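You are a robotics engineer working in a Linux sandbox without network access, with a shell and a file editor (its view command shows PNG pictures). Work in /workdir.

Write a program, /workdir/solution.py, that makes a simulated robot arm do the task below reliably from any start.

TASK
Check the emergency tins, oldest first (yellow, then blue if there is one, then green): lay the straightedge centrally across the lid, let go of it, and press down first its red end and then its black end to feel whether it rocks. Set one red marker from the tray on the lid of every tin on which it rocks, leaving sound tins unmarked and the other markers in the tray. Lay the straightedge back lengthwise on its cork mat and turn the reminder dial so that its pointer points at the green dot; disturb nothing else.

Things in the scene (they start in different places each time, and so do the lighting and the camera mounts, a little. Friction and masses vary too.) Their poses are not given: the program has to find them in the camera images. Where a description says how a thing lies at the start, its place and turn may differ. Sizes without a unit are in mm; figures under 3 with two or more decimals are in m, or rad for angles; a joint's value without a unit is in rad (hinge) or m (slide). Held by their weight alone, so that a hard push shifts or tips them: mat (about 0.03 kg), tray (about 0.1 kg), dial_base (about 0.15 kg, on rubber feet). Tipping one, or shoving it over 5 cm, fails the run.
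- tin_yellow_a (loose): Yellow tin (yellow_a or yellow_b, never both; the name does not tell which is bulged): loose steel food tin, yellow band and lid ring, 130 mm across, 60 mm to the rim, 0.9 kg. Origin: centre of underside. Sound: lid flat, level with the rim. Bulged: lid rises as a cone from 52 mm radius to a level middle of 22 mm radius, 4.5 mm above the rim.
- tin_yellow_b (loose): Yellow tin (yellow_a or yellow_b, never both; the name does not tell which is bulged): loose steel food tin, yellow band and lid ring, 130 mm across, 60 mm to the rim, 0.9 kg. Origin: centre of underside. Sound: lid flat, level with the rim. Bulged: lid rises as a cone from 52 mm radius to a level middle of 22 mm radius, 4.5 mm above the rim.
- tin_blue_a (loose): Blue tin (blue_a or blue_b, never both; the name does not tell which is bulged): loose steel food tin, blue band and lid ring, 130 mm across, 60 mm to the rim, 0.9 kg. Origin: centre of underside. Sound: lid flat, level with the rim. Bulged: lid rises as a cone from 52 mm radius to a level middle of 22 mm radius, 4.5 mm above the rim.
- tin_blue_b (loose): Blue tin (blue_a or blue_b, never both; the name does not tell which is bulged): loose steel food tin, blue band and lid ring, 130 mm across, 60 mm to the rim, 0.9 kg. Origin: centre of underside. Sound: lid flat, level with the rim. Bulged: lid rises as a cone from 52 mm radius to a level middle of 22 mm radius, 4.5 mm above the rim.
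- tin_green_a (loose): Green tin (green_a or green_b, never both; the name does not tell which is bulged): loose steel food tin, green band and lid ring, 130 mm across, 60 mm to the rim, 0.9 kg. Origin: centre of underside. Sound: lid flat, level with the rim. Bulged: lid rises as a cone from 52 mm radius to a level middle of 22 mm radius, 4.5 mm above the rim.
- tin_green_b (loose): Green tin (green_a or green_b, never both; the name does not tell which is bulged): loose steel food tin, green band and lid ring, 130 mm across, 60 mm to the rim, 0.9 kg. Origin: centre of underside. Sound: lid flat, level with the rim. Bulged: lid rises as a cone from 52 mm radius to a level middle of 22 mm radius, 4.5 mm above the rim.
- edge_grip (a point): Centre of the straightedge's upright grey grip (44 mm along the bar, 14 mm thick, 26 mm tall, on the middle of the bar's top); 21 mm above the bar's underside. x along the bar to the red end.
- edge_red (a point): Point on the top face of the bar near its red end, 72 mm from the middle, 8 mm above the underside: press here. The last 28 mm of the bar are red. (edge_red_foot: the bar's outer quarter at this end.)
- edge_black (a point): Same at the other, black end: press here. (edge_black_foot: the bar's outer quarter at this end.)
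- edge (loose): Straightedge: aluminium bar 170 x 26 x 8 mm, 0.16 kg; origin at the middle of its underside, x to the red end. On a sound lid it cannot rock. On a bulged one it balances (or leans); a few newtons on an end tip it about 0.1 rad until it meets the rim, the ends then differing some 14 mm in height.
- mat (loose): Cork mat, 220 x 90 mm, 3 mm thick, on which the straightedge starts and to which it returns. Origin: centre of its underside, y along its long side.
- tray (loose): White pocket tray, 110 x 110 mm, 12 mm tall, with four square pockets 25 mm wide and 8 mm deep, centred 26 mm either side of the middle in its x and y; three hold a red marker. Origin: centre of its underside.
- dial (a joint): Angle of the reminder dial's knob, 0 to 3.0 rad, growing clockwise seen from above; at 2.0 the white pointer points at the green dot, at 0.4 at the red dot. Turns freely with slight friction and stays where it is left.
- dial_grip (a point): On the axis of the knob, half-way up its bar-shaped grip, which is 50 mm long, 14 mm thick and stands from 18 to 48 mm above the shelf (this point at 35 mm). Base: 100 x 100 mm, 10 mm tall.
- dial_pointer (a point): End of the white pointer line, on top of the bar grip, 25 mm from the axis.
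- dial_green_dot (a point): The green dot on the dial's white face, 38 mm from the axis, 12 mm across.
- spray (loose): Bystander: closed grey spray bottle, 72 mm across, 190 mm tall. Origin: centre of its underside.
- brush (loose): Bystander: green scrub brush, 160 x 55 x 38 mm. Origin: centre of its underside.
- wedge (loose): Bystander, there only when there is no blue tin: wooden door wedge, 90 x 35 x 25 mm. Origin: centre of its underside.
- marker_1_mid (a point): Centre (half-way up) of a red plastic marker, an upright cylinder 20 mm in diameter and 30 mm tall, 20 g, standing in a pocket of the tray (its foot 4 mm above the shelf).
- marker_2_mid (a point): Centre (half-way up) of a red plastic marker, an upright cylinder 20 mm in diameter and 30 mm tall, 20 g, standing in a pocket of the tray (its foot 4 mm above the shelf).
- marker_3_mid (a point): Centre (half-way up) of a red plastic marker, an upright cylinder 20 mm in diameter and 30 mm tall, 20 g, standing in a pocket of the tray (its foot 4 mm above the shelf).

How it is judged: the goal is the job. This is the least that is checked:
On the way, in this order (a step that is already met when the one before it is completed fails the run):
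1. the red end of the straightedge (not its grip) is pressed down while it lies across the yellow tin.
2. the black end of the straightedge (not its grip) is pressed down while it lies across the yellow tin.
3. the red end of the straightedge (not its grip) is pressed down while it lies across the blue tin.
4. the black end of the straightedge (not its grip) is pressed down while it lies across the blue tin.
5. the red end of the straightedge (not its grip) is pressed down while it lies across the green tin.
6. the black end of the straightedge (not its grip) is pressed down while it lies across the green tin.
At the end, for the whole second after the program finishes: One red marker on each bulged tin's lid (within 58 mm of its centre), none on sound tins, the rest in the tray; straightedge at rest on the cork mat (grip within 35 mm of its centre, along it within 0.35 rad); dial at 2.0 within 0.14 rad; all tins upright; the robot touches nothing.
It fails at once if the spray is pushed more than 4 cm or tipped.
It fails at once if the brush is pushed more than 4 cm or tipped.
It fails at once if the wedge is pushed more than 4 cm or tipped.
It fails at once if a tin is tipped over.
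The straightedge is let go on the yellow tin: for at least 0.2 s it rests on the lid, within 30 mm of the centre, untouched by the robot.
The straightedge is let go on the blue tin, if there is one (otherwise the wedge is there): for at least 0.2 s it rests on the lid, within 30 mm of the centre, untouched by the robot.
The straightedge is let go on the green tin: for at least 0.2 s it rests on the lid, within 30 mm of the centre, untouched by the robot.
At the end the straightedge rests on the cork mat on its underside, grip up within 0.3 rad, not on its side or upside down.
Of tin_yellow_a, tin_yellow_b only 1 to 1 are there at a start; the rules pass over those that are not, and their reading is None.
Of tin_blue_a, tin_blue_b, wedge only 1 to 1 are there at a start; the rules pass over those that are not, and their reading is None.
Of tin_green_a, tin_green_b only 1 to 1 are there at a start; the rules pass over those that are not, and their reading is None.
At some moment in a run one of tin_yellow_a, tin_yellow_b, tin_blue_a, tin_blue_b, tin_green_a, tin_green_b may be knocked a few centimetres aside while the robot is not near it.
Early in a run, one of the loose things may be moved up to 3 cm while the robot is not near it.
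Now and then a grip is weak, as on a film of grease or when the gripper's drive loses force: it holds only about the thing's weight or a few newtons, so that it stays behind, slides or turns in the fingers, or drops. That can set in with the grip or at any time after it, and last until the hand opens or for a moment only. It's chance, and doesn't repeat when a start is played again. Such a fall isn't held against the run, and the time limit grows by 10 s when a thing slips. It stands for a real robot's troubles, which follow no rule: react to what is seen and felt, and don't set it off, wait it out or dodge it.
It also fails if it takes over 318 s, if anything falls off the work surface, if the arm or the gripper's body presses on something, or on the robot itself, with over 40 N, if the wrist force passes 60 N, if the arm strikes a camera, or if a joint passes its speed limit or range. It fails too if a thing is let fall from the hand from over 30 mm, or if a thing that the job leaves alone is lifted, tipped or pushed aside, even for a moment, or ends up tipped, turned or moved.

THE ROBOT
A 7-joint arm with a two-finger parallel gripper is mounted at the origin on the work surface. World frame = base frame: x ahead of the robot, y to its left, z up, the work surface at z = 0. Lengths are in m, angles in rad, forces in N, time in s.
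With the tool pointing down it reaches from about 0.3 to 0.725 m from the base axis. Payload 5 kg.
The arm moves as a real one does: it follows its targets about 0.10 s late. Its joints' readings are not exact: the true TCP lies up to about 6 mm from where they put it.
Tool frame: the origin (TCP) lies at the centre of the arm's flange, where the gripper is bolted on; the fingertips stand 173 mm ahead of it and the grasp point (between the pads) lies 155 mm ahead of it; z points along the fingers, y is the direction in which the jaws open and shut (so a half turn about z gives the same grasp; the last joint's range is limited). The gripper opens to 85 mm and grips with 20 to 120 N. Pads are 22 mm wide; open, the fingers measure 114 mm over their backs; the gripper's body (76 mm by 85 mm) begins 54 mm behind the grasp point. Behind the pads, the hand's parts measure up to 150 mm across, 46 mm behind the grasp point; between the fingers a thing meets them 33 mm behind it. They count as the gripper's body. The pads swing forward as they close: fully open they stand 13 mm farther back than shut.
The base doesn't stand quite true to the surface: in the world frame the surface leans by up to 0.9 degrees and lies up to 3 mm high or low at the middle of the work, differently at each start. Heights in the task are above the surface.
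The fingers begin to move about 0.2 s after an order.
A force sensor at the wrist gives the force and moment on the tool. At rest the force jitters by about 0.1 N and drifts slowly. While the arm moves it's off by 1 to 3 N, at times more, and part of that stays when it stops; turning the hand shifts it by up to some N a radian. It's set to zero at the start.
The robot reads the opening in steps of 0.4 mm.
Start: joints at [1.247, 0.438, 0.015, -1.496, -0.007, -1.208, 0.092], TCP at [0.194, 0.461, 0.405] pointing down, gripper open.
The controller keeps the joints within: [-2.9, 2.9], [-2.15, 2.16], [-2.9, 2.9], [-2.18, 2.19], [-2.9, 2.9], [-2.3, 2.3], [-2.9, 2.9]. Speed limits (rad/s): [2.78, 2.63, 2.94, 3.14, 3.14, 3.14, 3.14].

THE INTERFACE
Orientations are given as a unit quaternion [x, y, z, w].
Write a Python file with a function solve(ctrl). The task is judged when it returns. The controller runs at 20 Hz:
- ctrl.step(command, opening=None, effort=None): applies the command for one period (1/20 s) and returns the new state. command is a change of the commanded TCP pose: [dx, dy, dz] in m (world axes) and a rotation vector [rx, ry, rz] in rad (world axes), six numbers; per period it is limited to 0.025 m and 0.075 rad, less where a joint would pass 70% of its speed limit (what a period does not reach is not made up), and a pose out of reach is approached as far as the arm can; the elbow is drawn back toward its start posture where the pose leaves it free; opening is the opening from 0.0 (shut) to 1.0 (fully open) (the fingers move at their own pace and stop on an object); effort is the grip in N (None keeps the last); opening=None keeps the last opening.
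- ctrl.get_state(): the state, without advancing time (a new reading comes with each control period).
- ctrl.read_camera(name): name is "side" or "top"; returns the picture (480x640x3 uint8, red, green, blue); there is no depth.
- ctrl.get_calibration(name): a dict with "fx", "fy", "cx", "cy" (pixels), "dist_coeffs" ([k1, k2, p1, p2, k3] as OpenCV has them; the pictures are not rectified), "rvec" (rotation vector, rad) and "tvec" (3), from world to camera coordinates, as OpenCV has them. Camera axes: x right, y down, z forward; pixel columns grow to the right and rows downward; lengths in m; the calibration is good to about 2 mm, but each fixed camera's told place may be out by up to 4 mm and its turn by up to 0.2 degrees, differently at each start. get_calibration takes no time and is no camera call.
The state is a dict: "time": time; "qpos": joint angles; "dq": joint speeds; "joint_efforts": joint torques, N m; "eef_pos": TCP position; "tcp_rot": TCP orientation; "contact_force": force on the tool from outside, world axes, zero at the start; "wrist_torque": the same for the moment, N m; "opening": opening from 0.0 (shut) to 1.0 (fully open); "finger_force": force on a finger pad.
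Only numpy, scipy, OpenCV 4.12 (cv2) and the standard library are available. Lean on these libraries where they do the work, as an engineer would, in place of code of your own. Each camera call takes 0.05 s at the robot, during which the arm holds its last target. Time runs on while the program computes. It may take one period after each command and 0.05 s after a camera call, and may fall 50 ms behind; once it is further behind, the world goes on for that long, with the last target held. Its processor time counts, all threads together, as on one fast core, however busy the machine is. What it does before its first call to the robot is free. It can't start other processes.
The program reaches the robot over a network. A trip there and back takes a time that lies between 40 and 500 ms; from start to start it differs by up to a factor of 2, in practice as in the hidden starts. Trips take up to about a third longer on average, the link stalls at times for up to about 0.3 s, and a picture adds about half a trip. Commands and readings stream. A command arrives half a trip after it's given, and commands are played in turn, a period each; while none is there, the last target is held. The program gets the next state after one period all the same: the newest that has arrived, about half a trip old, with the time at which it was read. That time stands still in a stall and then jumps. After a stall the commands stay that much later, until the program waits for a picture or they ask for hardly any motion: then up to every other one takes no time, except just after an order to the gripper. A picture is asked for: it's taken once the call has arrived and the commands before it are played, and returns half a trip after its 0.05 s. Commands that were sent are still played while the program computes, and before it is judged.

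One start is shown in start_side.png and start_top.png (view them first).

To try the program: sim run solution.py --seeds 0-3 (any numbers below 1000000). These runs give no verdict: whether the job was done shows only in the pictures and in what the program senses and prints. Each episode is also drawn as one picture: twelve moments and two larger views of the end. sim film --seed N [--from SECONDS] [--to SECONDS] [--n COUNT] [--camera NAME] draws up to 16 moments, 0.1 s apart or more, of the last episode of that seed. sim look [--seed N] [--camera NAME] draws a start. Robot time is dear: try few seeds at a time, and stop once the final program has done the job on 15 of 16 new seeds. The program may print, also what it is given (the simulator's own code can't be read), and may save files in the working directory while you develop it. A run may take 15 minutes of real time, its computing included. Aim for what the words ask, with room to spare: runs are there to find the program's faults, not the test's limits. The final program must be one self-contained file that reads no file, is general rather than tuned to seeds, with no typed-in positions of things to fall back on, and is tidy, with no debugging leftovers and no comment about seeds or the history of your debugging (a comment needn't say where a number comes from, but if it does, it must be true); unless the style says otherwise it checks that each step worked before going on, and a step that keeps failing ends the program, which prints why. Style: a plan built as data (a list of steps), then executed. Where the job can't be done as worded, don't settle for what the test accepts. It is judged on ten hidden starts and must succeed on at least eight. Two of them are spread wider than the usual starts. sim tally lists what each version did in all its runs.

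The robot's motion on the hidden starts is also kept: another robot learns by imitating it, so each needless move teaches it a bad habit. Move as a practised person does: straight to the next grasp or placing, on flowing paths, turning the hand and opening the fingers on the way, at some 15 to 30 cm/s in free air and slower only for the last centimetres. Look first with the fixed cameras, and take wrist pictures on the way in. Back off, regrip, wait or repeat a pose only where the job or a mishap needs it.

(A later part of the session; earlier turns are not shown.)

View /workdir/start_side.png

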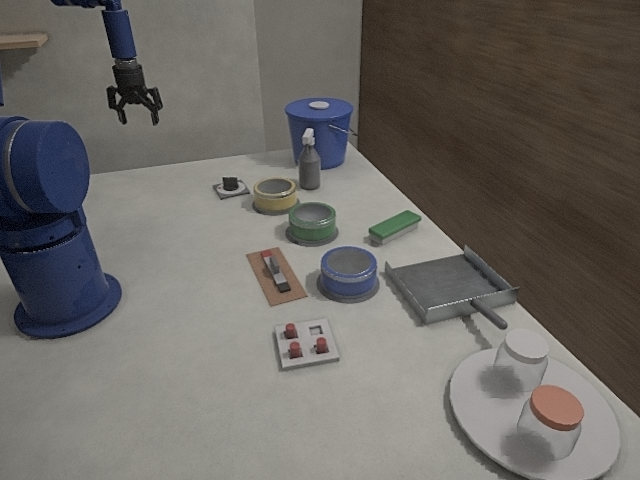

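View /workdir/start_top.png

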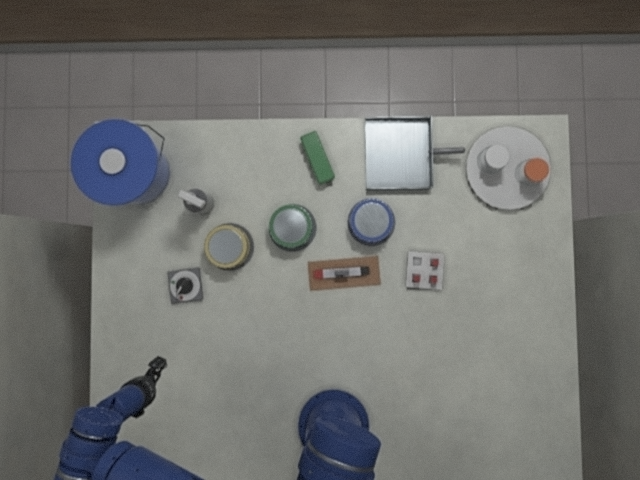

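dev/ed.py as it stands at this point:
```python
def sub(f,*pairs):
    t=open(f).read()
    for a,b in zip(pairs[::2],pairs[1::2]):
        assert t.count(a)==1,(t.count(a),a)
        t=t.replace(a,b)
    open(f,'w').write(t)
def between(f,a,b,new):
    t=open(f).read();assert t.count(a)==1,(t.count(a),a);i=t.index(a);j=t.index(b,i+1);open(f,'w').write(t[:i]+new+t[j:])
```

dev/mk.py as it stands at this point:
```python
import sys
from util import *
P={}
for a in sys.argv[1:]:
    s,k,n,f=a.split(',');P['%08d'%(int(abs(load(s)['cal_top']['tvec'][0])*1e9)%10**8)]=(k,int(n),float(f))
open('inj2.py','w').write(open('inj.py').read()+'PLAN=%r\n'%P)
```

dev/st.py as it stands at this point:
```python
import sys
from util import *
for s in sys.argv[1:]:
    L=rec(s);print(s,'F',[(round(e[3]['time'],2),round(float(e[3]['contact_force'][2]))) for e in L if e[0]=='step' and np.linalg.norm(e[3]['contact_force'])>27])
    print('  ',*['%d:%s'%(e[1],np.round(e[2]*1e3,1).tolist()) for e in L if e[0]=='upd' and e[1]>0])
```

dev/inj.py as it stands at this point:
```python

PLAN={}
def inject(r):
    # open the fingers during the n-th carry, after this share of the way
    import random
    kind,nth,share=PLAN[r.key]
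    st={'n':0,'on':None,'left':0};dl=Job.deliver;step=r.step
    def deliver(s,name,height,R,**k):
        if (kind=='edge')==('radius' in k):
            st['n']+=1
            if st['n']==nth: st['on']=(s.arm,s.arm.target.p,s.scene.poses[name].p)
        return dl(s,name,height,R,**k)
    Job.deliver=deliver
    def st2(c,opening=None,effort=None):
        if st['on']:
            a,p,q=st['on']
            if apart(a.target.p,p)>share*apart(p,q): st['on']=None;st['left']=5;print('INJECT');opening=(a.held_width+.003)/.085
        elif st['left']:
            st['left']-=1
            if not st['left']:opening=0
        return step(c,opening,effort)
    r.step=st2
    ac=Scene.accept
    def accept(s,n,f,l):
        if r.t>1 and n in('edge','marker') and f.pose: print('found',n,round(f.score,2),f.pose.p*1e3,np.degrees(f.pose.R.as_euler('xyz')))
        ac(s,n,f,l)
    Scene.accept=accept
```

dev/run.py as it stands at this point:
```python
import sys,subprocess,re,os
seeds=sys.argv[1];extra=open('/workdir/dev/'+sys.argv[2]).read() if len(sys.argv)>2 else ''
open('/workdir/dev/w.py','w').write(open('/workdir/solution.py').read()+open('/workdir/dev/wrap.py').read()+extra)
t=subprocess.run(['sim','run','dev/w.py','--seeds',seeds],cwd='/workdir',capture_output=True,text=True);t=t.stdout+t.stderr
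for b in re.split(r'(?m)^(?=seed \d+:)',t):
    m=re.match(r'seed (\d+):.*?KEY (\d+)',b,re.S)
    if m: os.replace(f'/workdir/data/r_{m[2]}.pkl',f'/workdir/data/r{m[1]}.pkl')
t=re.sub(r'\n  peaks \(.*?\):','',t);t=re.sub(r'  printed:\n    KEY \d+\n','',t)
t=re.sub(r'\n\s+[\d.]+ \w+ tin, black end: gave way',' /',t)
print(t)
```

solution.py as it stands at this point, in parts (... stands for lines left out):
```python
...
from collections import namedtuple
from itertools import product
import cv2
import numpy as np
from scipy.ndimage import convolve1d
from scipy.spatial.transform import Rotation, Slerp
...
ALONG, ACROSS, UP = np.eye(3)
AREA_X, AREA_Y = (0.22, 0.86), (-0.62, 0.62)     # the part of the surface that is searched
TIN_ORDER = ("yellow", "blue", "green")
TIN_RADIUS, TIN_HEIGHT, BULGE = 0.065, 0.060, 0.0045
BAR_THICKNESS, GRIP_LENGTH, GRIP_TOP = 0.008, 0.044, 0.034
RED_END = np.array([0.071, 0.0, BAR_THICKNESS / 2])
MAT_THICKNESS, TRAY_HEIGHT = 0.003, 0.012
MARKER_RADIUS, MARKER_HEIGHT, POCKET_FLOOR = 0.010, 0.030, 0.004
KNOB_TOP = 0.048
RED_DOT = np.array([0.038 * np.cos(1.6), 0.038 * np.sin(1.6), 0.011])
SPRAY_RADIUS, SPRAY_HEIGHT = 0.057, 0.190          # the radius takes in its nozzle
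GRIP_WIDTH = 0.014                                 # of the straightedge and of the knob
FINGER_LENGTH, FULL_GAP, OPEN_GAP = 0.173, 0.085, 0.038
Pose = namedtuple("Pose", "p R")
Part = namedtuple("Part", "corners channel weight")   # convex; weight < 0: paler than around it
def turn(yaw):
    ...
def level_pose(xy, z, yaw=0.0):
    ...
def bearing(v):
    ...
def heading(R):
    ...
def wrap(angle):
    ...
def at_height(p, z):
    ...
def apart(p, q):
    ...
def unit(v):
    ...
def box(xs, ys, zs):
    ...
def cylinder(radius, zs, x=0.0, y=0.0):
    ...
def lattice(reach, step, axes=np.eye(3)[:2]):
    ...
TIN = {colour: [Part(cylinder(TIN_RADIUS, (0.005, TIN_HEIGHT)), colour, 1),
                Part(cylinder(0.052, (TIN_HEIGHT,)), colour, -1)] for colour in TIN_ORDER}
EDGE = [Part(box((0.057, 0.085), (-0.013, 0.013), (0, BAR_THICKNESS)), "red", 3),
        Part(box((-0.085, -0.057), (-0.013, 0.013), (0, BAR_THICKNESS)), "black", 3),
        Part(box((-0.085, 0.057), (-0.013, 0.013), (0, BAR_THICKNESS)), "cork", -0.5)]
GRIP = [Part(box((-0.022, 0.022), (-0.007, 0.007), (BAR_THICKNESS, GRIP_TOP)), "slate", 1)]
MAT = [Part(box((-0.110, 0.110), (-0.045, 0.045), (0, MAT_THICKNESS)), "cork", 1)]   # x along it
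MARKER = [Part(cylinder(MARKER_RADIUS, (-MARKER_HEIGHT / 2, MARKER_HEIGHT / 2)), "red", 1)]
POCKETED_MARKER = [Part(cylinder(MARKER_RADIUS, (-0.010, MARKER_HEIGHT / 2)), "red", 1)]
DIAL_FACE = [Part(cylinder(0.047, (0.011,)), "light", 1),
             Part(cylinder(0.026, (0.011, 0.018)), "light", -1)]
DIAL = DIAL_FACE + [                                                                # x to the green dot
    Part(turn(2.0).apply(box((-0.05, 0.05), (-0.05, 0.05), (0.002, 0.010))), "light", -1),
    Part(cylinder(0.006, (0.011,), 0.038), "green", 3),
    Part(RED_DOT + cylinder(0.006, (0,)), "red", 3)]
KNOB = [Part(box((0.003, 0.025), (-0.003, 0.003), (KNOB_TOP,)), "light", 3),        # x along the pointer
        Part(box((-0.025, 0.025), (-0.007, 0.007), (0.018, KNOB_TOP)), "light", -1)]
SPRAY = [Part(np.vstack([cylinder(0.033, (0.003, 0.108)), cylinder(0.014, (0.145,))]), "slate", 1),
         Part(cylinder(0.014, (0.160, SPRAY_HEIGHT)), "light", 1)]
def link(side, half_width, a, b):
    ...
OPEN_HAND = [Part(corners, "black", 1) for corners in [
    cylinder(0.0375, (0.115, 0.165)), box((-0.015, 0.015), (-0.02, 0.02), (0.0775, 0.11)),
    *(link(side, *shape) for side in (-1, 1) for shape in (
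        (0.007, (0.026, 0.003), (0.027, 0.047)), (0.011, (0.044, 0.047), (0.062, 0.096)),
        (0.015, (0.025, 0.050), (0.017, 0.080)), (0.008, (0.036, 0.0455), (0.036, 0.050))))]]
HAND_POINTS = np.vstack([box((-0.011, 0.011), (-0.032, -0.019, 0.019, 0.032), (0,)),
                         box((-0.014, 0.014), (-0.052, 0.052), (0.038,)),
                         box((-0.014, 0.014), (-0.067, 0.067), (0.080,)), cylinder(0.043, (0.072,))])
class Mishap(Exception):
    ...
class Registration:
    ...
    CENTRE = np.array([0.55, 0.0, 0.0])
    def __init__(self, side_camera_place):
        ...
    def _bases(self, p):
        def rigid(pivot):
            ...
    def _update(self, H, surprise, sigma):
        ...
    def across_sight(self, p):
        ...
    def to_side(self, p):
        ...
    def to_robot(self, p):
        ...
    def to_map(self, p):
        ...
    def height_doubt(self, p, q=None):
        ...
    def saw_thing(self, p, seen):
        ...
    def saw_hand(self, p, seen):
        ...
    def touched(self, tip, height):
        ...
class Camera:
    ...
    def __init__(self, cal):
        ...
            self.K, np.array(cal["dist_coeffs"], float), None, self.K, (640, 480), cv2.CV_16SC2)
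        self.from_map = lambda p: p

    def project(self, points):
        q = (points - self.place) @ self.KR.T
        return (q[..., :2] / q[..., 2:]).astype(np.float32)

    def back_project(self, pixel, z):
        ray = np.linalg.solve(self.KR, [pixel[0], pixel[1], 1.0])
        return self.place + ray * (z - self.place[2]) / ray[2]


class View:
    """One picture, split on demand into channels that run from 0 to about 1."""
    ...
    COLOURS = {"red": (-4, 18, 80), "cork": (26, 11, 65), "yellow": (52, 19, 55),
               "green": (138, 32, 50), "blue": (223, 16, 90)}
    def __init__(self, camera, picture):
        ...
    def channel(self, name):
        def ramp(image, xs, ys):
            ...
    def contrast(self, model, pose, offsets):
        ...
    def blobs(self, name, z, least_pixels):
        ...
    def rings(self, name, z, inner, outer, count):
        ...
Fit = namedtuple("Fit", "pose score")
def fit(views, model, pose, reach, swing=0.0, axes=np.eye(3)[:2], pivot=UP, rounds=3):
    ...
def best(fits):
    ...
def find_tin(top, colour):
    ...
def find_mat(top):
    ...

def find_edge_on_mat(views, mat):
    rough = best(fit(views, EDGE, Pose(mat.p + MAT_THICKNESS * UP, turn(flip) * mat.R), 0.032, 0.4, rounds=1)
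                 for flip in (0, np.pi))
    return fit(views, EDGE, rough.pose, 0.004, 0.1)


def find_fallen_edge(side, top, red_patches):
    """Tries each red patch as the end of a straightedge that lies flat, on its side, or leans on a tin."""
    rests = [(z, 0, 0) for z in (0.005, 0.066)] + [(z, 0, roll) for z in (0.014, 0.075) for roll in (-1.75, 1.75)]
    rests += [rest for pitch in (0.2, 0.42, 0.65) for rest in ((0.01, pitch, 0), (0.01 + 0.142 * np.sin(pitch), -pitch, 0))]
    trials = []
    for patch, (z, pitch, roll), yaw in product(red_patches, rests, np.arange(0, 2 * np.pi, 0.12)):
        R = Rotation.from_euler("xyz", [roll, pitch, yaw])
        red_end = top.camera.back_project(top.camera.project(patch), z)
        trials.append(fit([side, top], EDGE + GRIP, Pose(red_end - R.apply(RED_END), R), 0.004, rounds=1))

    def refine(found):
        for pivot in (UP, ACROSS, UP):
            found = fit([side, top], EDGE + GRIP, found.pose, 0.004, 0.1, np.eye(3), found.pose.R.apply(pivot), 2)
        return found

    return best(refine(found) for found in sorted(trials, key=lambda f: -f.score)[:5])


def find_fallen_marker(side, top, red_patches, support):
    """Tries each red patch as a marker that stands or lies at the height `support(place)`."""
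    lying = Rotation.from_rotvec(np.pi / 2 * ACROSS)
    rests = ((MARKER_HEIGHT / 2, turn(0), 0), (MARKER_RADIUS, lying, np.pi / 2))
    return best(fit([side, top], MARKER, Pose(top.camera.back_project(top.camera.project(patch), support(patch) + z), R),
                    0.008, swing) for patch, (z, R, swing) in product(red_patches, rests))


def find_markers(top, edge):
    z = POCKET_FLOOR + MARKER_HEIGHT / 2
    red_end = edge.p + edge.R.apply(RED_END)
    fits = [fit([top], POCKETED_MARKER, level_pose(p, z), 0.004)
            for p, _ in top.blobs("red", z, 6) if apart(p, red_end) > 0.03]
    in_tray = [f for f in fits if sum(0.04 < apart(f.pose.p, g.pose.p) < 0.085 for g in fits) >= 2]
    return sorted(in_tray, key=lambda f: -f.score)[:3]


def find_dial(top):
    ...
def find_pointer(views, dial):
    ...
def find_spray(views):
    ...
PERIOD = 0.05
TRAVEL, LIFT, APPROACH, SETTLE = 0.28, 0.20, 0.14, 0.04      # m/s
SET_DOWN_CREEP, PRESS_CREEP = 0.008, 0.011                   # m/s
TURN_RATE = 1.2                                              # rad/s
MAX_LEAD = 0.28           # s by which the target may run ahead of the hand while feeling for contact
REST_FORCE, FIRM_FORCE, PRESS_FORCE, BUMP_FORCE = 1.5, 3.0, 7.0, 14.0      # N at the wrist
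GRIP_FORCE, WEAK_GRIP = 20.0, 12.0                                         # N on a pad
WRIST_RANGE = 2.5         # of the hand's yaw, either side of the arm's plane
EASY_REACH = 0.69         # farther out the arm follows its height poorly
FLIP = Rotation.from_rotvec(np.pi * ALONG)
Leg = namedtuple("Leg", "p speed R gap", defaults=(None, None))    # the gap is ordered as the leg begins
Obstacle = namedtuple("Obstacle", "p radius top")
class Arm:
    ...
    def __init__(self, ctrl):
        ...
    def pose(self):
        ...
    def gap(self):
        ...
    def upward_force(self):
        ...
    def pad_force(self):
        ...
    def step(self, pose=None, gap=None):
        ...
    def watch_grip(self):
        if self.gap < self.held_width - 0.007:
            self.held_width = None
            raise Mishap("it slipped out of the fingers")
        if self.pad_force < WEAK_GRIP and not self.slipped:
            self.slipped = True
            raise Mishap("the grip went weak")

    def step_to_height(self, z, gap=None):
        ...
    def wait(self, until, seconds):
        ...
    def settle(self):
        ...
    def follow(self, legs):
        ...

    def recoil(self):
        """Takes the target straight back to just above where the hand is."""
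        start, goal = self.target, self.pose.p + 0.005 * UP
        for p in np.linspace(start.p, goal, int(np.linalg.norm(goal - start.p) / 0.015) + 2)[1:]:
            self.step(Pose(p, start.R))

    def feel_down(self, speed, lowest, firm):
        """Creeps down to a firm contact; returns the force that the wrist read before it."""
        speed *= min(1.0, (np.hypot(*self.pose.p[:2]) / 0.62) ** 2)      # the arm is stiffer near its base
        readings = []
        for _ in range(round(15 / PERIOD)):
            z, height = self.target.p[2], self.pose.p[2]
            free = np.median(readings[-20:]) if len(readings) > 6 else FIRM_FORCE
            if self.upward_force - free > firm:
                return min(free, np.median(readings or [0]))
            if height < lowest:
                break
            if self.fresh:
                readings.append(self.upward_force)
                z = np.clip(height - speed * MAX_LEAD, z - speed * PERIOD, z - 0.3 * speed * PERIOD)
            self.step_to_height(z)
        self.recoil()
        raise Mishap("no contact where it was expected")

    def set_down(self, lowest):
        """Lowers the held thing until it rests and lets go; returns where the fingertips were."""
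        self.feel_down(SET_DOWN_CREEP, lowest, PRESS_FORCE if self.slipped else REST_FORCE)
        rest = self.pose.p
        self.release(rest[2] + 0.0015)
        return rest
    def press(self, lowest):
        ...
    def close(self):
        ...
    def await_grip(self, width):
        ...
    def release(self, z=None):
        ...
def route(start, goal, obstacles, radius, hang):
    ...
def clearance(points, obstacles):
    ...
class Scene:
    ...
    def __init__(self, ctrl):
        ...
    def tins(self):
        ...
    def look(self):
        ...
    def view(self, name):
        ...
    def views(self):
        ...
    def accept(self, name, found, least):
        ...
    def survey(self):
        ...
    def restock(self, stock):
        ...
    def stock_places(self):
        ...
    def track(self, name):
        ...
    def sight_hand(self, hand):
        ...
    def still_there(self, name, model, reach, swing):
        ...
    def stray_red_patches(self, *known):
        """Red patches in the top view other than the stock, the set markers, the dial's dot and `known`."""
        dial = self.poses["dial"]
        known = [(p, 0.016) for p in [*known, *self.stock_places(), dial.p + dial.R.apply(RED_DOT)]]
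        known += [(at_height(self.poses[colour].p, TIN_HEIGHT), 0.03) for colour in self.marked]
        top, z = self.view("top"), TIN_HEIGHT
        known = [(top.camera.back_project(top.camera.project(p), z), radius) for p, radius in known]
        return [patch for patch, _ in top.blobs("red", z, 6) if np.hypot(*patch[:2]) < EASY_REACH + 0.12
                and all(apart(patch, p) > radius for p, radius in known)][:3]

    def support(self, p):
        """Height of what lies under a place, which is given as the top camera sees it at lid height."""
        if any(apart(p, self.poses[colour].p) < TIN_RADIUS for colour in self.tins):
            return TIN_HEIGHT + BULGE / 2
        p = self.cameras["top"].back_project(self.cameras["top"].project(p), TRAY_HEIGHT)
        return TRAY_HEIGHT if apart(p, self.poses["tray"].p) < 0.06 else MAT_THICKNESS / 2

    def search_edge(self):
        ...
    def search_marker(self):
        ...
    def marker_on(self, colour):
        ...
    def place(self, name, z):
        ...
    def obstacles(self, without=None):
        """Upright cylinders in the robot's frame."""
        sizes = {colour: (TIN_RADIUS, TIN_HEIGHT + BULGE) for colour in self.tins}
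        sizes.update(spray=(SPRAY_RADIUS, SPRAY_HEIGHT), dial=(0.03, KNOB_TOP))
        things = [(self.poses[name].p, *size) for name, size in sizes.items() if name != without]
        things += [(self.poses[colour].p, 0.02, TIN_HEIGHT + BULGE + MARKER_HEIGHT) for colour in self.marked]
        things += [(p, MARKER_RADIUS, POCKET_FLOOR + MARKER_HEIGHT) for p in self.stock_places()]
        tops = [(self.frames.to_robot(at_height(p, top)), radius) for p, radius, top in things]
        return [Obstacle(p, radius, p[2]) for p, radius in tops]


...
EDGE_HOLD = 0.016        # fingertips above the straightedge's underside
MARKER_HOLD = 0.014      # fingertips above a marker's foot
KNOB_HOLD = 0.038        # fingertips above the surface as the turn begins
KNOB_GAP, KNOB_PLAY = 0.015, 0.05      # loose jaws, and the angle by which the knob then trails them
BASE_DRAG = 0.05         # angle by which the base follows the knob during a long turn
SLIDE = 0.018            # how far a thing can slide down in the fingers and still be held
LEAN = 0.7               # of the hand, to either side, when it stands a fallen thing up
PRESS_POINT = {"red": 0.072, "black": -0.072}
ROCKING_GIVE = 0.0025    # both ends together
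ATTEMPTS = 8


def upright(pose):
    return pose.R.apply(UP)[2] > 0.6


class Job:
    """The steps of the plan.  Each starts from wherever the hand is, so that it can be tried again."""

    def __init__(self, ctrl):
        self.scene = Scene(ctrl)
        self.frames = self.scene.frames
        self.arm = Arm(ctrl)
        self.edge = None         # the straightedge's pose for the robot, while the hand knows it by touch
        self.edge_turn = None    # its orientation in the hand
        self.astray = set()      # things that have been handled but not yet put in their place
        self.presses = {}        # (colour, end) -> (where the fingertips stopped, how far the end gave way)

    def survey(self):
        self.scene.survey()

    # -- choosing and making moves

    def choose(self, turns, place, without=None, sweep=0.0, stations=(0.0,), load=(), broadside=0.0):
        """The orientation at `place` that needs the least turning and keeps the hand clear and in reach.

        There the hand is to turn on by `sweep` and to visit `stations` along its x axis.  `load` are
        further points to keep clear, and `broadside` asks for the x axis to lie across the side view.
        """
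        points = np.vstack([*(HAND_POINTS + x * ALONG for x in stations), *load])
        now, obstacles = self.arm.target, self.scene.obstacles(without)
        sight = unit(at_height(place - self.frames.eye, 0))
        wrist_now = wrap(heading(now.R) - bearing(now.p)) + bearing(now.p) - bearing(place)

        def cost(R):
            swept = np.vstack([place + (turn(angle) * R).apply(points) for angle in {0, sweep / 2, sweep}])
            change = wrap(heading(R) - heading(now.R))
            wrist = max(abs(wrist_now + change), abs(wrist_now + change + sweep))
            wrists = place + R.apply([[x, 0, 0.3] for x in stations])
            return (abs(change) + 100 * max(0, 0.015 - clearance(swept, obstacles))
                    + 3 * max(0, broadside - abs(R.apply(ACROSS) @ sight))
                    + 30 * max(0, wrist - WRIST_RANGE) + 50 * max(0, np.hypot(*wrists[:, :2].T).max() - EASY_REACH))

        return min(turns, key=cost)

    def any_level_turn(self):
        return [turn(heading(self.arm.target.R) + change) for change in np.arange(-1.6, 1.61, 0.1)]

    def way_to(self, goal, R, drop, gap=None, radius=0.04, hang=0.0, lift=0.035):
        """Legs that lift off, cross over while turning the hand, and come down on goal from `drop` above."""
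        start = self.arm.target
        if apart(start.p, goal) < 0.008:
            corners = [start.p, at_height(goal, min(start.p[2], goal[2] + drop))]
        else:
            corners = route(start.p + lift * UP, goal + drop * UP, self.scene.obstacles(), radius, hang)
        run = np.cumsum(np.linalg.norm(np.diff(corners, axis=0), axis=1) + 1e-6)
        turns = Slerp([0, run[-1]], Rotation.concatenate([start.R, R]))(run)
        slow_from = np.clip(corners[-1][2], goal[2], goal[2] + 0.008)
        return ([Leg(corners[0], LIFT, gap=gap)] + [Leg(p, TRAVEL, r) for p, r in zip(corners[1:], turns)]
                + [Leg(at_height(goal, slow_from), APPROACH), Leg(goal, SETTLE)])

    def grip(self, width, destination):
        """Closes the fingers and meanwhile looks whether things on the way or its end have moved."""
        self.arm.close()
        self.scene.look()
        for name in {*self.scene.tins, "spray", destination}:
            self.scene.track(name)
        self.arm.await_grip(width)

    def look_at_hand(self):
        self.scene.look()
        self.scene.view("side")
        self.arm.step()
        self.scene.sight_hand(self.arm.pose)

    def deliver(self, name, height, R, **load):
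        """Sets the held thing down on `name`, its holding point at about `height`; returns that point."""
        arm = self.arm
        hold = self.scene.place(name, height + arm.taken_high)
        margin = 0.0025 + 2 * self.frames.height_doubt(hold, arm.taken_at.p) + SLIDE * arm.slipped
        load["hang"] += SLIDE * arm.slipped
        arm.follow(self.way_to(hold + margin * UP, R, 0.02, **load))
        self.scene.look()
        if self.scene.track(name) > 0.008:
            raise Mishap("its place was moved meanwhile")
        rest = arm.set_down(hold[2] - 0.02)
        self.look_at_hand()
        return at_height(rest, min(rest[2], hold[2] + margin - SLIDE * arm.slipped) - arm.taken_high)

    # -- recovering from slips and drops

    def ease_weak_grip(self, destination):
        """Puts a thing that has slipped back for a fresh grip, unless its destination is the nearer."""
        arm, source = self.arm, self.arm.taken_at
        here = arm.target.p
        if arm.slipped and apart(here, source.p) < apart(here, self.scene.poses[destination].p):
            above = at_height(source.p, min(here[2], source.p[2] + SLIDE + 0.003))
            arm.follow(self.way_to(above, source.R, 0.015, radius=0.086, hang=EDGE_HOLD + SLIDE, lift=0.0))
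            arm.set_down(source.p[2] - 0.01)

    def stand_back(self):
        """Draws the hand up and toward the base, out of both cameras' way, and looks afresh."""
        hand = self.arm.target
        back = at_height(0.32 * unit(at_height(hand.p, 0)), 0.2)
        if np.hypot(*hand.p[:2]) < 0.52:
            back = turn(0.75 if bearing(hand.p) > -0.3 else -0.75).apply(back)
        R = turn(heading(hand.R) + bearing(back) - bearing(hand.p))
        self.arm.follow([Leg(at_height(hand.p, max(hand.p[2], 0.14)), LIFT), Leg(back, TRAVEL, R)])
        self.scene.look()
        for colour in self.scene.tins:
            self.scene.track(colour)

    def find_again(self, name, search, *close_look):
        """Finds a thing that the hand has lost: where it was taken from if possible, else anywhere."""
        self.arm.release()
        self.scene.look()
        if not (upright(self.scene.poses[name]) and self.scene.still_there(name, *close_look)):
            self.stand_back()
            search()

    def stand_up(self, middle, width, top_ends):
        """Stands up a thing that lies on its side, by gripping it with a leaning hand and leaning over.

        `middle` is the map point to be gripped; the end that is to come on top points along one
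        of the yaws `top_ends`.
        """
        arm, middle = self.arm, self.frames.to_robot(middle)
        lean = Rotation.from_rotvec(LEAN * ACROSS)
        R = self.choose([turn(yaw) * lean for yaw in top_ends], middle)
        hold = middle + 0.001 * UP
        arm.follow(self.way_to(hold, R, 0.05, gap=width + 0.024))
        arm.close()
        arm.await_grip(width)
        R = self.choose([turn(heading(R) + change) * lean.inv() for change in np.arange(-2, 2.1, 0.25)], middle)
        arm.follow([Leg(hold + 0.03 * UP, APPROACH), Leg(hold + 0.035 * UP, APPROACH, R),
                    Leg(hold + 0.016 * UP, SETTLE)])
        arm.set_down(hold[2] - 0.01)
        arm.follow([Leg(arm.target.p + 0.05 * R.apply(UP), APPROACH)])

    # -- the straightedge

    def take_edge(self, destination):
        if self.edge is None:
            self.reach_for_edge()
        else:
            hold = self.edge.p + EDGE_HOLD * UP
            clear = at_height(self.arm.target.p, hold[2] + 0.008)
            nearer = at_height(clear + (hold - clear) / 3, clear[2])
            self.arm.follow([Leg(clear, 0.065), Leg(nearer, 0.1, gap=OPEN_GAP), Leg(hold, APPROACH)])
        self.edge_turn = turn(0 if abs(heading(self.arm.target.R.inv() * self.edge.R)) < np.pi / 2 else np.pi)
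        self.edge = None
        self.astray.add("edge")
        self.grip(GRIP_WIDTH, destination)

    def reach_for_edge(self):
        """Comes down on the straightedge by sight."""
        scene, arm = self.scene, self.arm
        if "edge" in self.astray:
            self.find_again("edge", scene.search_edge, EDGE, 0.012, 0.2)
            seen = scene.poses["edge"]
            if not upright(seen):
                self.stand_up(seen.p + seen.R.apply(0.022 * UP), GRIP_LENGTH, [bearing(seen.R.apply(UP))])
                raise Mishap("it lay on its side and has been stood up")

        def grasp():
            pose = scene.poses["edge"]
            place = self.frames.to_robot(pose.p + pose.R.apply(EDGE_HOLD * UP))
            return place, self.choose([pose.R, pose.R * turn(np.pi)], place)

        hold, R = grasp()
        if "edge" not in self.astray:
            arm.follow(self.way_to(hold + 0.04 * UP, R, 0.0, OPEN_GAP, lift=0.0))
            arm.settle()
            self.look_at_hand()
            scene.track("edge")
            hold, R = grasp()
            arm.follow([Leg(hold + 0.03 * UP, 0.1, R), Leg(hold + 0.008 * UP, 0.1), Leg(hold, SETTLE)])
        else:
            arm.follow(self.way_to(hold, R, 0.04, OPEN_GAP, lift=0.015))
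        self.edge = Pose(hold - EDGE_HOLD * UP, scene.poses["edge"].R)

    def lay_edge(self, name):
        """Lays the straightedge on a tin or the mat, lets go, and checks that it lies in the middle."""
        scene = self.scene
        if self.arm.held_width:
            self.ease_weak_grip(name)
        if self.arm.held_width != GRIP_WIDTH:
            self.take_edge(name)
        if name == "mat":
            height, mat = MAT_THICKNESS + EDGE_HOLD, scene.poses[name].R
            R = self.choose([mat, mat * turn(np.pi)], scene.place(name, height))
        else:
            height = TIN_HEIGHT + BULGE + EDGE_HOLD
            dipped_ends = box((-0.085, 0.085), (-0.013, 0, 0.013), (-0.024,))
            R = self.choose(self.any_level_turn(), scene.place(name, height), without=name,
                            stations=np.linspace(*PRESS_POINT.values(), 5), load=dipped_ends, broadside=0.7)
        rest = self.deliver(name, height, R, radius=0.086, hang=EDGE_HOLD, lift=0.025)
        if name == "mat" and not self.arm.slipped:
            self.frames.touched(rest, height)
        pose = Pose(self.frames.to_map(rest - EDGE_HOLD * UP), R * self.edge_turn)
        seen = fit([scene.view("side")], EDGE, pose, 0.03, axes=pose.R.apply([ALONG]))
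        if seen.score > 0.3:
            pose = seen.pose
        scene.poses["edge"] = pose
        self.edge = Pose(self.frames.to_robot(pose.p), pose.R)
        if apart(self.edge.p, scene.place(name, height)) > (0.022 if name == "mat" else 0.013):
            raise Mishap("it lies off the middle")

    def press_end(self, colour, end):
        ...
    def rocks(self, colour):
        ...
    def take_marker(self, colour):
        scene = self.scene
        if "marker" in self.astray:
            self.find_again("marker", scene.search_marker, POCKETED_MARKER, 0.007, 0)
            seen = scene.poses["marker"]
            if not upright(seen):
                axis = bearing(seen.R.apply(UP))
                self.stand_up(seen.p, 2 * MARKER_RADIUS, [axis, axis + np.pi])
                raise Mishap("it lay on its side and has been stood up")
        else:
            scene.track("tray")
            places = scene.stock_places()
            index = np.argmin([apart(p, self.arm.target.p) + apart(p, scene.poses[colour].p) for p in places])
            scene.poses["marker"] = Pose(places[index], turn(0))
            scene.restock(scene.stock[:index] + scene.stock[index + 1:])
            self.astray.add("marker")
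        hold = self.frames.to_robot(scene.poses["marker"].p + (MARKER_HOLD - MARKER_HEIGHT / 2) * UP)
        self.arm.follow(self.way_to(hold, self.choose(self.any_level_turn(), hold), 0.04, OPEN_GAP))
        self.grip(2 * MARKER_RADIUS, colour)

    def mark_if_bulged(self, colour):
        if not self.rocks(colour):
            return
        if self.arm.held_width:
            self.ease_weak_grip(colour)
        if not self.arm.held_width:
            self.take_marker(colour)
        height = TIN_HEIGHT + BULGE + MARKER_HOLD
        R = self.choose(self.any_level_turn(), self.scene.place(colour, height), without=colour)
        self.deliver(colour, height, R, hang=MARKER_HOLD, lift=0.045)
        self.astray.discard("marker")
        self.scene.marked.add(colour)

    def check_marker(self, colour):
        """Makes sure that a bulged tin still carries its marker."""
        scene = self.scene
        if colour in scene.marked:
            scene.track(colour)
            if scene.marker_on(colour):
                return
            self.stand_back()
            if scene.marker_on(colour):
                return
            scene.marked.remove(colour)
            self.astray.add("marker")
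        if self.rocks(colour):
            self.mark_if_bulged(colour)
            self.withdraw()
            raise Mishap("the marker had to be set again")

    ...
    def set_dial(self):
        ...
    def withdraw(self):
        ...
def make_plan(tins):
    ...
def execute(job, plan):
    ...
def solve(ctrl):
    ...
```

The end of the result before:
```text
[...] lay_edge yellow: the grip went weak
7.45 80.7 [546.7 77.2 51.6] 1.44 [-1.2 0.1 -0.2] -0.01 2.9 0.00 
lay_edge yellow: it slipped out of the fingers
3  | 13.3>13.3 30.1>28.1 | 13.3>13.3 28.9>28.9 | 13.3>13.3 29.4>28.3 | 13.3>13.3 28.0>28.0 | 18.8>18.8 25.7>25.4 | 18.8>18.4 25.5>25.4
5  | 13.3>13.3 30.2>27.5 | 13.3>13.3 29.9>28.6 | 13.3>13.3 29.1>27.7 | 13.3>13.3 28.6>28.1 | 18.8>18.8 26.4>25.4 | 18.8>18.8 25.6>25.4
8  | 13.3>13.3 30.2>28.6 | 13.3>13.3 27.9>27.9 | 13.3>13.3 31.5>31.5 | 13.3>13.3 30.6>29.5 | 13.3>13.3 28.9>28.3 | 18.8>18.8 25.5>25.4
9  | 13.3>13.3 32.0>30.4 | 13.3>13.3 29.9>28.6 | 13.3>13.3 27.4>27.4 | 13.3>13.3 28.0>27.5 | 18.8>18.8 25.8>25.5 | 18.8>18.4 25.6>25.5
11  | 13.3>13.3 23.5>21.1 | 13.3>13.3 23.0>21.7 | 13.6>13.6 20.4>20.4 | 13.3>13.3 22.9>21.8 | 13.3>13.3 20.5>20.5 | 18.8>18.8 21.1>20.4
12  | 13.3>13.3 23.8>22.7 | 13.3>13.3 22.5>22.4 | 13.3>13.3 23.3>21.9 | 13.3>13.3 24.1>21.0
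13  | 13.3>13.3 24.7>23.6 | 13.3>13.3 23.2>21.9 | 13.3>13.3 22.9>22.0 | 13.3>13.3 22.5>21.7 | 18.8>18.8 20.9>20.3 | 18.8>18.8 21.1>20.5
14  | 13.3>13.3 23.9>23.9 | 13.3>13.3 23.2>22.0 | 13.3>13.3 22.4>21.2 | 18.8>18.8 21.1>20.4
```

```bash
cd /workdir/dev; python3 - <<'E'
from ed import *
F='../solution.py'
between(F,'def find_fallen_edge','def find_fallen_marker','''def find_fallen_edge(side, top, red_patches):
    """Tries each red patch as the end of a straightedge that lies flat, on its side, or leans on a tin."""
    views, model = [side, top], EDGE + GRIP
    rests = [(z, 0, 0) for z in (0.005, 0.066)]      # height of the red end, pitch, roll
    rests += [(z, 0, roll) for z in (0.014, 0.075) for roll in (-1.75, 1.75)]
    for pitch in (0.2, 0.42, 0.65):
        rests += [(0.01, pitch, 0), (0.01 + 2 * RED_END[0] * np.sin(pitch), -pitch, 0)]

    def rough(patch, z, pitch, roll):
        red_end = top.camera.slide(patch, z)
        turns = (Rotation.from_euler("xyz", [roll, pitch, yaw]) for yaw in np.arange(0, 2 * np.pi, 0.08))
        return best(fit(views, model, Pose(red_end - R.apply(RED_END), R), 0.004, rounds=1) for R in turns)

    def refine(found):
        flat = found.pose.R.apply(UP)[2] > 0.999
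        for pivot in (UP, UP if flat else found.pose.R.apply(ACROSS)):
            found = fit(views, model, found.pose, 0.004, 0.1, np.eye(3), pivot, rounds=2)
        return Fit(found.pose, found.score + 0.04 * flat)      # flat is the likeliest

    trials = [rough(patch, *rest) for patch, rest in product(red_patches, rests)]
    return best(refine(found) for found in sorted(trials, key=lambda f: -f.score)[:6])


''')
between(F,'    return best(fit([side, top], MARKER','\n\ndef find_markers','''    return best(fit([side, top], MARKER, Pose(top.camera.slide(patch, support(patch) + z), R), 0.008, swing)
                for patch, (z, R, swing) in product(red_patches, rests))
''')
between(F,'    def deliver(','    # -- recovering','''    def deliver(self, name, height, R, load, load_turn=turn(0)):
        """Sets the load down on `name`, its holding point at about `height`; returns that point.

        A look from just above tells whether the place has moved and whether the load has slid down.
        """
        scene, arm = self.scene, self.arm
        hold = scene.place(name, height + arm.taken_high)
        margin = 0.0025 + 2 * self.frames.height_doubt(hold, arm.taken_at.p)
        arm.follow(self.way_to(hold + (margin + SLIDE) * UP, R, 0.005, load))
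        before = arm.pose.p
        scene.look()
        if scene.track(name) > 0.008:
            raise Mishap("its place was moved meanwhile")
        arm.step()
        origin = self.frames.to_map((before + arm.pose.p) / 2) + (load.origin - arm.taken_high) * UP
        seen = fit([scene.view("side")], load.model, Pose(origin - 0.008 * UP, R * load_turn), 0.012, axes=UP[None])
        droop = origin[2] - seen.pose.p[2] if seen.score > 0.15 else 0.0
        print("droop", name, round(droop * 1e3, 1), round(seen.score, 2)) #DEV
        arm.slipped |= droop > 0.007
        if not arm.slipped:
            arm.follow([Leg(hold + max(margin, droop + 0.003) * UP, 0.05)])
        rest = arm.set_down(hold[2] - 0.02)
        self.look_at_hand()
        return at_height(rest, min(rest[2], hold[2] + margin) - arm.taken_high)

''')
between(F,'    def find_again(','    # -- the straightedge','''    def find_again(self, name, search, *close_look):
        """Finds a thing that the hand has lost; returns whether it has left the place it was taken from."""
        self.arm.release()
        self.scene.look()
        if name not in self.fallen and self.scene.still_there(name, *close_look):
            return
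        self.fallen.add(name)
        self.stand_back()
        search()

    def grope_to(self, hold, R, gap):
        """Comes down on a fallen thing by feel, since its height is not well known."""
        self.arm.follow(self.way_to(hold + 0.022 * UP, R, 0.03, gap=gap))
        self.arm.creep(PRESS_CREEP, hold[2], FIRM_FORCE)
        self.arm.step_to_height(self.arm.pose.p[2] + 0.001)

    def stand_up(self, middle, width, axis):
        """Takes a thing that lies on its side to a free place, or, if it is there, stands it up.

        It is gripped about the map point `middle`; the end that belongs on top points along `axis`.
        """
        arm, middle, yaw = self.arm, self.frames.to_robot(middle), bearing(axis)
        obstacles = self.scene.obstacles() + [Obstacle(self.scene.poses["mat"].p, 0.1, 0.04)]
        lean = Rotation.from_rotvec(LEAN * ACROSS)
        spots = [self.frames.to_robot(turn(a).apply([r, 0, MARKER_RADIUS]))
                 for a in np.arange(-0.9, 0.91, 0.1) for r in (0.40, 0.45, 0.50)]
        free = max(spots, key=lambda p: min(0.12, clearance(p[None], obstacles)) - 0.05 * apart(p, middle))
        ready = apart(free, middle) < 0.04 and abs(np.cos(yaw - bearing(middle))) < 0.5
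        if ready:
            R = self.choose([turn(yaw) * lean, turn(yaw) * lean * turn(np.pi)], middle)
            hold = middle + 0.002 * unit(at_height(axis, 0))
            goal, goal_turn = hold, turn(yaw) * (lean * lean).inv() * turn(-yaw) * R
        else:
            R = self.choose([turn(yaw), turn(yaw + np.pi)], middle)
            hold, goal = middle - 0.005 * UP, free
        self.grope_to(hold, R, width + 0.018)
        arm.close()
        arm.await_grip(width)
        if not ready:
            goal_turn = self.choose([turn(bearing(free) + side * np.pi / 2) for side in (-1, 1)], free)
        arm.follow([Leg(hold + 0.03 * UP, APPROACH)])
        arm.follow(self.way_to(goal + 0.02 * UP, goal_turn, 0.01, EDGE_LOAD))
        arm.set_down(goal[2] - 0.015)
        arm.follow([Leg(arm.target.p + 0.05 * goal_turn.apply(UP), 0.08)])
        raise Mishap("it lay on its side and was " + ("stood up" if ready else "moved to a free place"))

''')
between(F,'    def way_to(','        run = np.cumsum','''    def way_to(self, goal, R, drop, load=NO_LOAD, gap=None):
        """Legs that lift off, cross over while turning the hand, and come down on goal from `drop` above."""
        start = self.arm.target
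        if apart(start.p, goal) < 0.008 and start.p[2] >= goal[2]:
            corners = [start.p, at_height(goal, min(start.p[2], goal[2] + drop))]
        else:
            lift = load.lift if start.p[2] < 0.12 else 0.0
            hang = load.hang + SLIDE * bool(self.arm.held_width and self.arm.slipped)
            corners = route(start.p + lift * UP, goal + drop * UP, self.scene.obstacles(), load.radius, hang)
''')
sub(F,'''
    def back_project(''','''
    def slide(self, p, z):
        """The point at height z on the line of sight through p."""
        return self.back_project(self.project(p), z)

    def back_project(''','top.camera.back_project(top.camera.project(p), z), radius','top.camera.slide(p, z), radius',
'self.cameras["top"].back_project(self.cameras["top"].project(p), TRAY_HEIGHT)','self.cameras["top"].slide(p, TRAY_HEIGHT)',
'has lost; returns whether it has left the place it was taken from.','has lost: where it was taken from, or else anywhere.',
'''            self.slipped = True
''','''            self.slipped = True
            if self.target.p[2] < self.pose.p[2]:
                self.recoil()
''',
'''    def feel_down(self, speed, lowest, firm):
        """Creeps down to a firm contact; returns the force that the wrist read before it."""
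''','''    def creep(self, speed, lowest, firm):
        """Creeps down to a firm contact; returns the force read before it, or None if there was none."""
''','''            self.step_to_height(z)
        self.recoil()
        raise Mishap("no contact where it was expected")
''','''            self.step_to_height(z)
        return None

    def feel_down(self, speed, lowest, firm):
        free = self.creep(speed, lowest, firm)
        if free is None:
            self.recoil()
            raise Mishap("no contact where it was expected")
        return free
''',
'dial=(0.03, KNOB_TOP))','dial=(0.03, KNOB_TOP), tray=(0.065, TRAY_HEIGHT))',
'''ATTEMPTS = 8
''','''ATTEMPTS = 10

# What the hand carries: its model, its origin's height over the fingertips, how far it reaches
# sideways and below them, and how far the hand rises before it travels.
Load = namedtuple("Load", "model origin radius hang lift")
NO_LOAD = Load(None, 0.0, 0.04, 0.0, 0.035)
EDGE_LOAD = Load(EDGE, -EDGE_HOLD, 0.086, EDGE_HOLD, 0.025)
MARKER_LOAD = Load(MARKER, MARKER_HEIGHT / 2 - MARKER_HOLD, 0.04, MARKER_HOLD, 0.045)
''','''        self.presses = {}  ''','''        self.fallen = set()      # those of them that are no longer where they were taken from
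        self.presses = {}  ''',
'0.015, radius=0.086, hang=EDGE_HOLD + SLIDE, lift=0.0))','0.015, EDGE_LOAD))',
'''GRIP_LENGTH, [bearing(seen.R.apply(UP))])
                raise Mishap("it lay on its side and has been stood up")
''','''GRIP_LENGTH, seen.R.apply(UP))
''','''                axis = bearing(seen.R.apply(UP))
                self.stand_up(seen.p, 2 * MARKER_RADIUS, [axis, axis + np.pi])
                raise Mishap("it lay on its side and has been stood up")
''','''                self.stand_up(seen.p, 2 * MARKER_RADIUS, seen.R.apply(UP))
''','R, 0.0, OPEN_GAP, lift=0.0))','R, 0.0, gap=OPEN_GAP))',
'''        else:
            arm.follow(self.way_to(hold, R, 0.04, OPEN_GAP, lift=0.015))
''','''        else:
            self.reach("edge", hold, R)
''','''        self.arm.follow(self.way_to(hold, self.choose(self.any_level_turn(), hold), 0.04, OPEN_GAP))
''','''        self.reach("marker", hold, self.choose(self.any_level_turn(), hold))
''','''    def grip(self''','''    def reach(self, name, hold, R):
        if name in self.fallen:
            self.grope_to(hold, R, OPEN_GAP)
        else:
            self.arm.follow(self.way_to(hold, R, 0.04, gap=OPEN_GAP))

    def grip(self''','''R, radius=0.086, hang=EDGE_HOLD, lift=0.025)
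''','''R, EDGE_LOAD, self.edge_turn)
        self.fallen.discard("edge")
''','''R, hang=MARKER_HOLD, lift=0.045)
''','''R, MARKER_LOAD)
        self.fallen.discard("marker")
''','''            scene.marked.remove(colour)
''','''            scene.marked.remove(colour)
            self.fallen.add("marker")
''',
# a thing held for standing up is never delivered as it is
'''        arm, source = self.arm, self.arm.taken_at
        here = arm.target.p
        if arm.slipped and apart(here, source.p) < apart(here, self.scene.poses[destination].p):
''','''        arm, source = self.arm, self.arm.taken_at
        here = arm.target.p
        near_source = apart(here, source.p) < apart(here, self.scene.poses[destination].p)
        if self.held_askew or arm.slipped and near_source:
''','''        arm.await_grip(width)
        if not ready''','''        arm.await_grip(width)
        self.held_askew = True
        if not ready''','''        self.arm.await_grip(width)
''','''        self.arm.await_grip(width)
        self.held_askew = False
''','''        self.astray = set() ''','''        self.held_askew = False  # whether the thing in the hand was gripped lying on its side
        self.astray = set() ''','if self.arm.held_width != GRIP_WIDTH:','if not self.arm.held_width:')
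sub('inj.py',"np.degrees(f.pose.R.as_euler('xyz'))","f.pose.R.apply(ALONG)*100,f.pose.R.apply(UP)*100")
sub('run.py',"print(t)","t=re.sub(r'\\n\\s+[\\d.]+ droop \\w+',' [dr',t)\nprint(t)")
E
python3 mk.py 12,marker,1,.4 13,edge,2,.5 14,edge,2,.72 15,marker,1,.3 16,edge,1,.55; python3 run.py 12-16 inj2.py;python3 st.py 12 13 14 15 16| grep F
```

```text
seed 12: ran (10.02 s, 0.4 s of it while the program computed) {'wrist_N': 6.33, 'joint_speed': 0.33}
    4.6 Traceback (most recent call last):
      File "/workdir/dev/w.py", line 1251, in solve
        try: _solve(r)
             ~~~~~~^^^
      File "/workdir/dev/w.py", line 1214, in solve
        if execute(job, [(Job.survey,)]) and execute(job, make_plan(job.scene.tins)):
                                             ~~~~~~~^^^^^^^^^^^^^^^^^^^^^^^^^^^^^^^^
      File "/workdir/dev/w.py", line 1201, in execute
        action(job, *arguments)
        ~~~~~~^^^^^^^^^^^^^^^^^
      File "/workdir/dev/w.py", line 1037, in lay_edge
        rest = self.deliver(name, height, R, EDGE_LOAD, self.edge_turn)
    TypeError: inject.<locals>.deliver() takes 4 positional arguments but 6 were given
    
    8.5 END edge 0.01 off 30 ang 0.02 | dial ptr 1.19 hand 0.64 base moved [ 0.  -0.4] 0.00 | y(0) b(0) g(0) tray 3
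seed 13: ran (10.24 s, 0.49 s of it while the program computed) {'wrist_N': 6.9, 'joint_speed': 0.34}
    4.7 Traceback (most recent call last):
      File "/workdir/dev/w.py", line 1251, in solve
        try: _solve(r)
             ~~~~~~^^^
      File "/workdir/dev/w.py", line 1214, in solve
        if execute(job, [(Job.survey,)]) and execute(job, make_plan(job.scene.tins)):
                                             ~~~~~~~^^^^^^^^^^^^^^^^^^^^^^^^^^^^^^^^
      File "/workdir/dev/w.py", line 1201, in execute
        action(job, *arguments)
        ~~~~~~^^^^^^^^^^^^^^^^^
      File "/workdir/dev/w.py", line 1037, in lay_edge
        rest = self.deliver(name, height, R, EDGE_LOAD, self.edge_turn)
    TypeError: inject.<locals>.deliver() takes 4 positional arguments but 6 were given
    
    8.6 END edge 0.04 off 32 ang -0.18 | dial ptr 1.57 hand 0.18 base moved [0.4 0. ] 0.00 | y(0) g(0) tray 3
seed 14: ran (10.27 s, 0.49 s of it while the program computed) {'wrist_N': 3.49, 'joint_speed': 0.3}
    4.7 Traceback (most recent call last):
      File "/workdir/dev/w.py", line 1251, in solve
        try: _solve(r)
             ~~~~~~^^^
      File "/workdir/dev/w.py", line 1214, in solve
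        if execute(job, [(Job.survey,)]) and execute(job, make_plan(job.scene.tins)):
                                             ~~~~~~~^^^^^^^^^^^^^^^^^^^^^^^^^^^^^^^^
      File "/workdir/dev/w.py", line 1201, in execute
        action(job, *arguments)
        ~~~~~~^^^^^^^^^^^^^^^^^
      File "/workdir/dev/w.py", line 1037, in lay_edge
        rest = self.deliver(name, height, R, EDGE_LOAD, self.edge_turn)
    TypeError: inject.<locals>.deliver() takes 4 positional arguments but 6 were given
    
    8.7 END edge 0.06 off 30 ang -0.19 | dial ptr 1.11 hand 0.96 base moved [0. 0.] -0.01 | y(0) g(1) tray 3
seed 15: ran (10.55 s, 0.62 s of it while the program computed) {'wrist_N': 35.74, 'joint_speed': 0.31}
    5.0 Traceback (most recent call last):
      File "/workdir/dev/w.py", line 1251, in solve
        try: _solve(r)
             ~~~~~~^^^
      File "/workdir/dev/w.py", line 1214, in solve
        if execute(job, [(Job.survey,)]) and execute(job, make_plan(job.scene.tins)):
                                             ~~~~~~~^^^^^^^^^^^^^^^^^^^^^^^^^^^^^^^^
      File "/workdir/dev/w.py", line 1201, in execute
        action(job, *arguments)
        ~~~~~~^^^^^^^^^^^^^^^^^
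      File "/workdir/dev/w.py", line 1037, in lay_edge
        rest = self.deliver(name, height, R, EDGE_LOAD, self.edge_turn)
    TypeError: inject.<locals>.deliver() takes 4 positional arguments but 6 were given
    
    8.8 END edge 0.05 off 27 ang 0.13 | dial ptr 1.74 hand 0.14 base moved [0. 0.] 0.01 | y(1) g(0) tray 3
seed 16: ran (10.13 s, 0.5 s of it while the program computed) {'wrist_N': 31.91, 'joint_speed': 0.32}
    5.0 Traceback (most recent call last):
      File "/workdir/dev/w.py", line 1251, in solve
        try: _solve(r)
             ~~~~~~^^^
      File "/workdir/dev/w.py", line 1214, in solve
        if execute(job, [(Job.survey,)]) and execute(job, make_plan(job.scene.tins)):
                                             ~~~~~~~^^^^^^^^^^^^^^^^^^^^^^^^^^^^^^^^
      File "/workdir/dev/w.py", line 1201, in execute
        action(job, *arguments)
        ~~~~~~^^^^^^^^^^^^^^^^^
      File "/workdir/dev/w.py", line 1037, in lay_edge
        rest = self.deliver(name, height, R, EDGE_LOAD, self.edge_turn)
    TypeError: inject.<locals>.deliver() takes 4 positional arguments but 6 were given
    
    8.5 END edge 0.04 off 32 ang 0.13 | dial ptr 1.47 hand 0.54 base moved [0. 0.] 0.01 | y(0) g(0) tray 3
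seed 12 drawn, picture: /workdir/pics/film_70_12.png
seed 13 drawn, picture: /workdir/pics/film_70_13.png
seed 14 drawn, picture: /workdir/pics/film_70_14.png
seed 15 drawn, picture: /workdir/pics/film_70_15.png
seed 16 drawn, picture: /workdir/pics/film_70_16.png
5 run

12 F []
13 F []
14 F []
15 F [(5.66, 26), (5.71, 28), (5.76, 28), (5.81, 29), (5.86, 30), (5.91, 31), (5.96, 32), (6.33, 34), (6.38, 34), (6.42, 34), (6.47, 33)]
16 F [(5.37, 28), (5.42, 32)]
```

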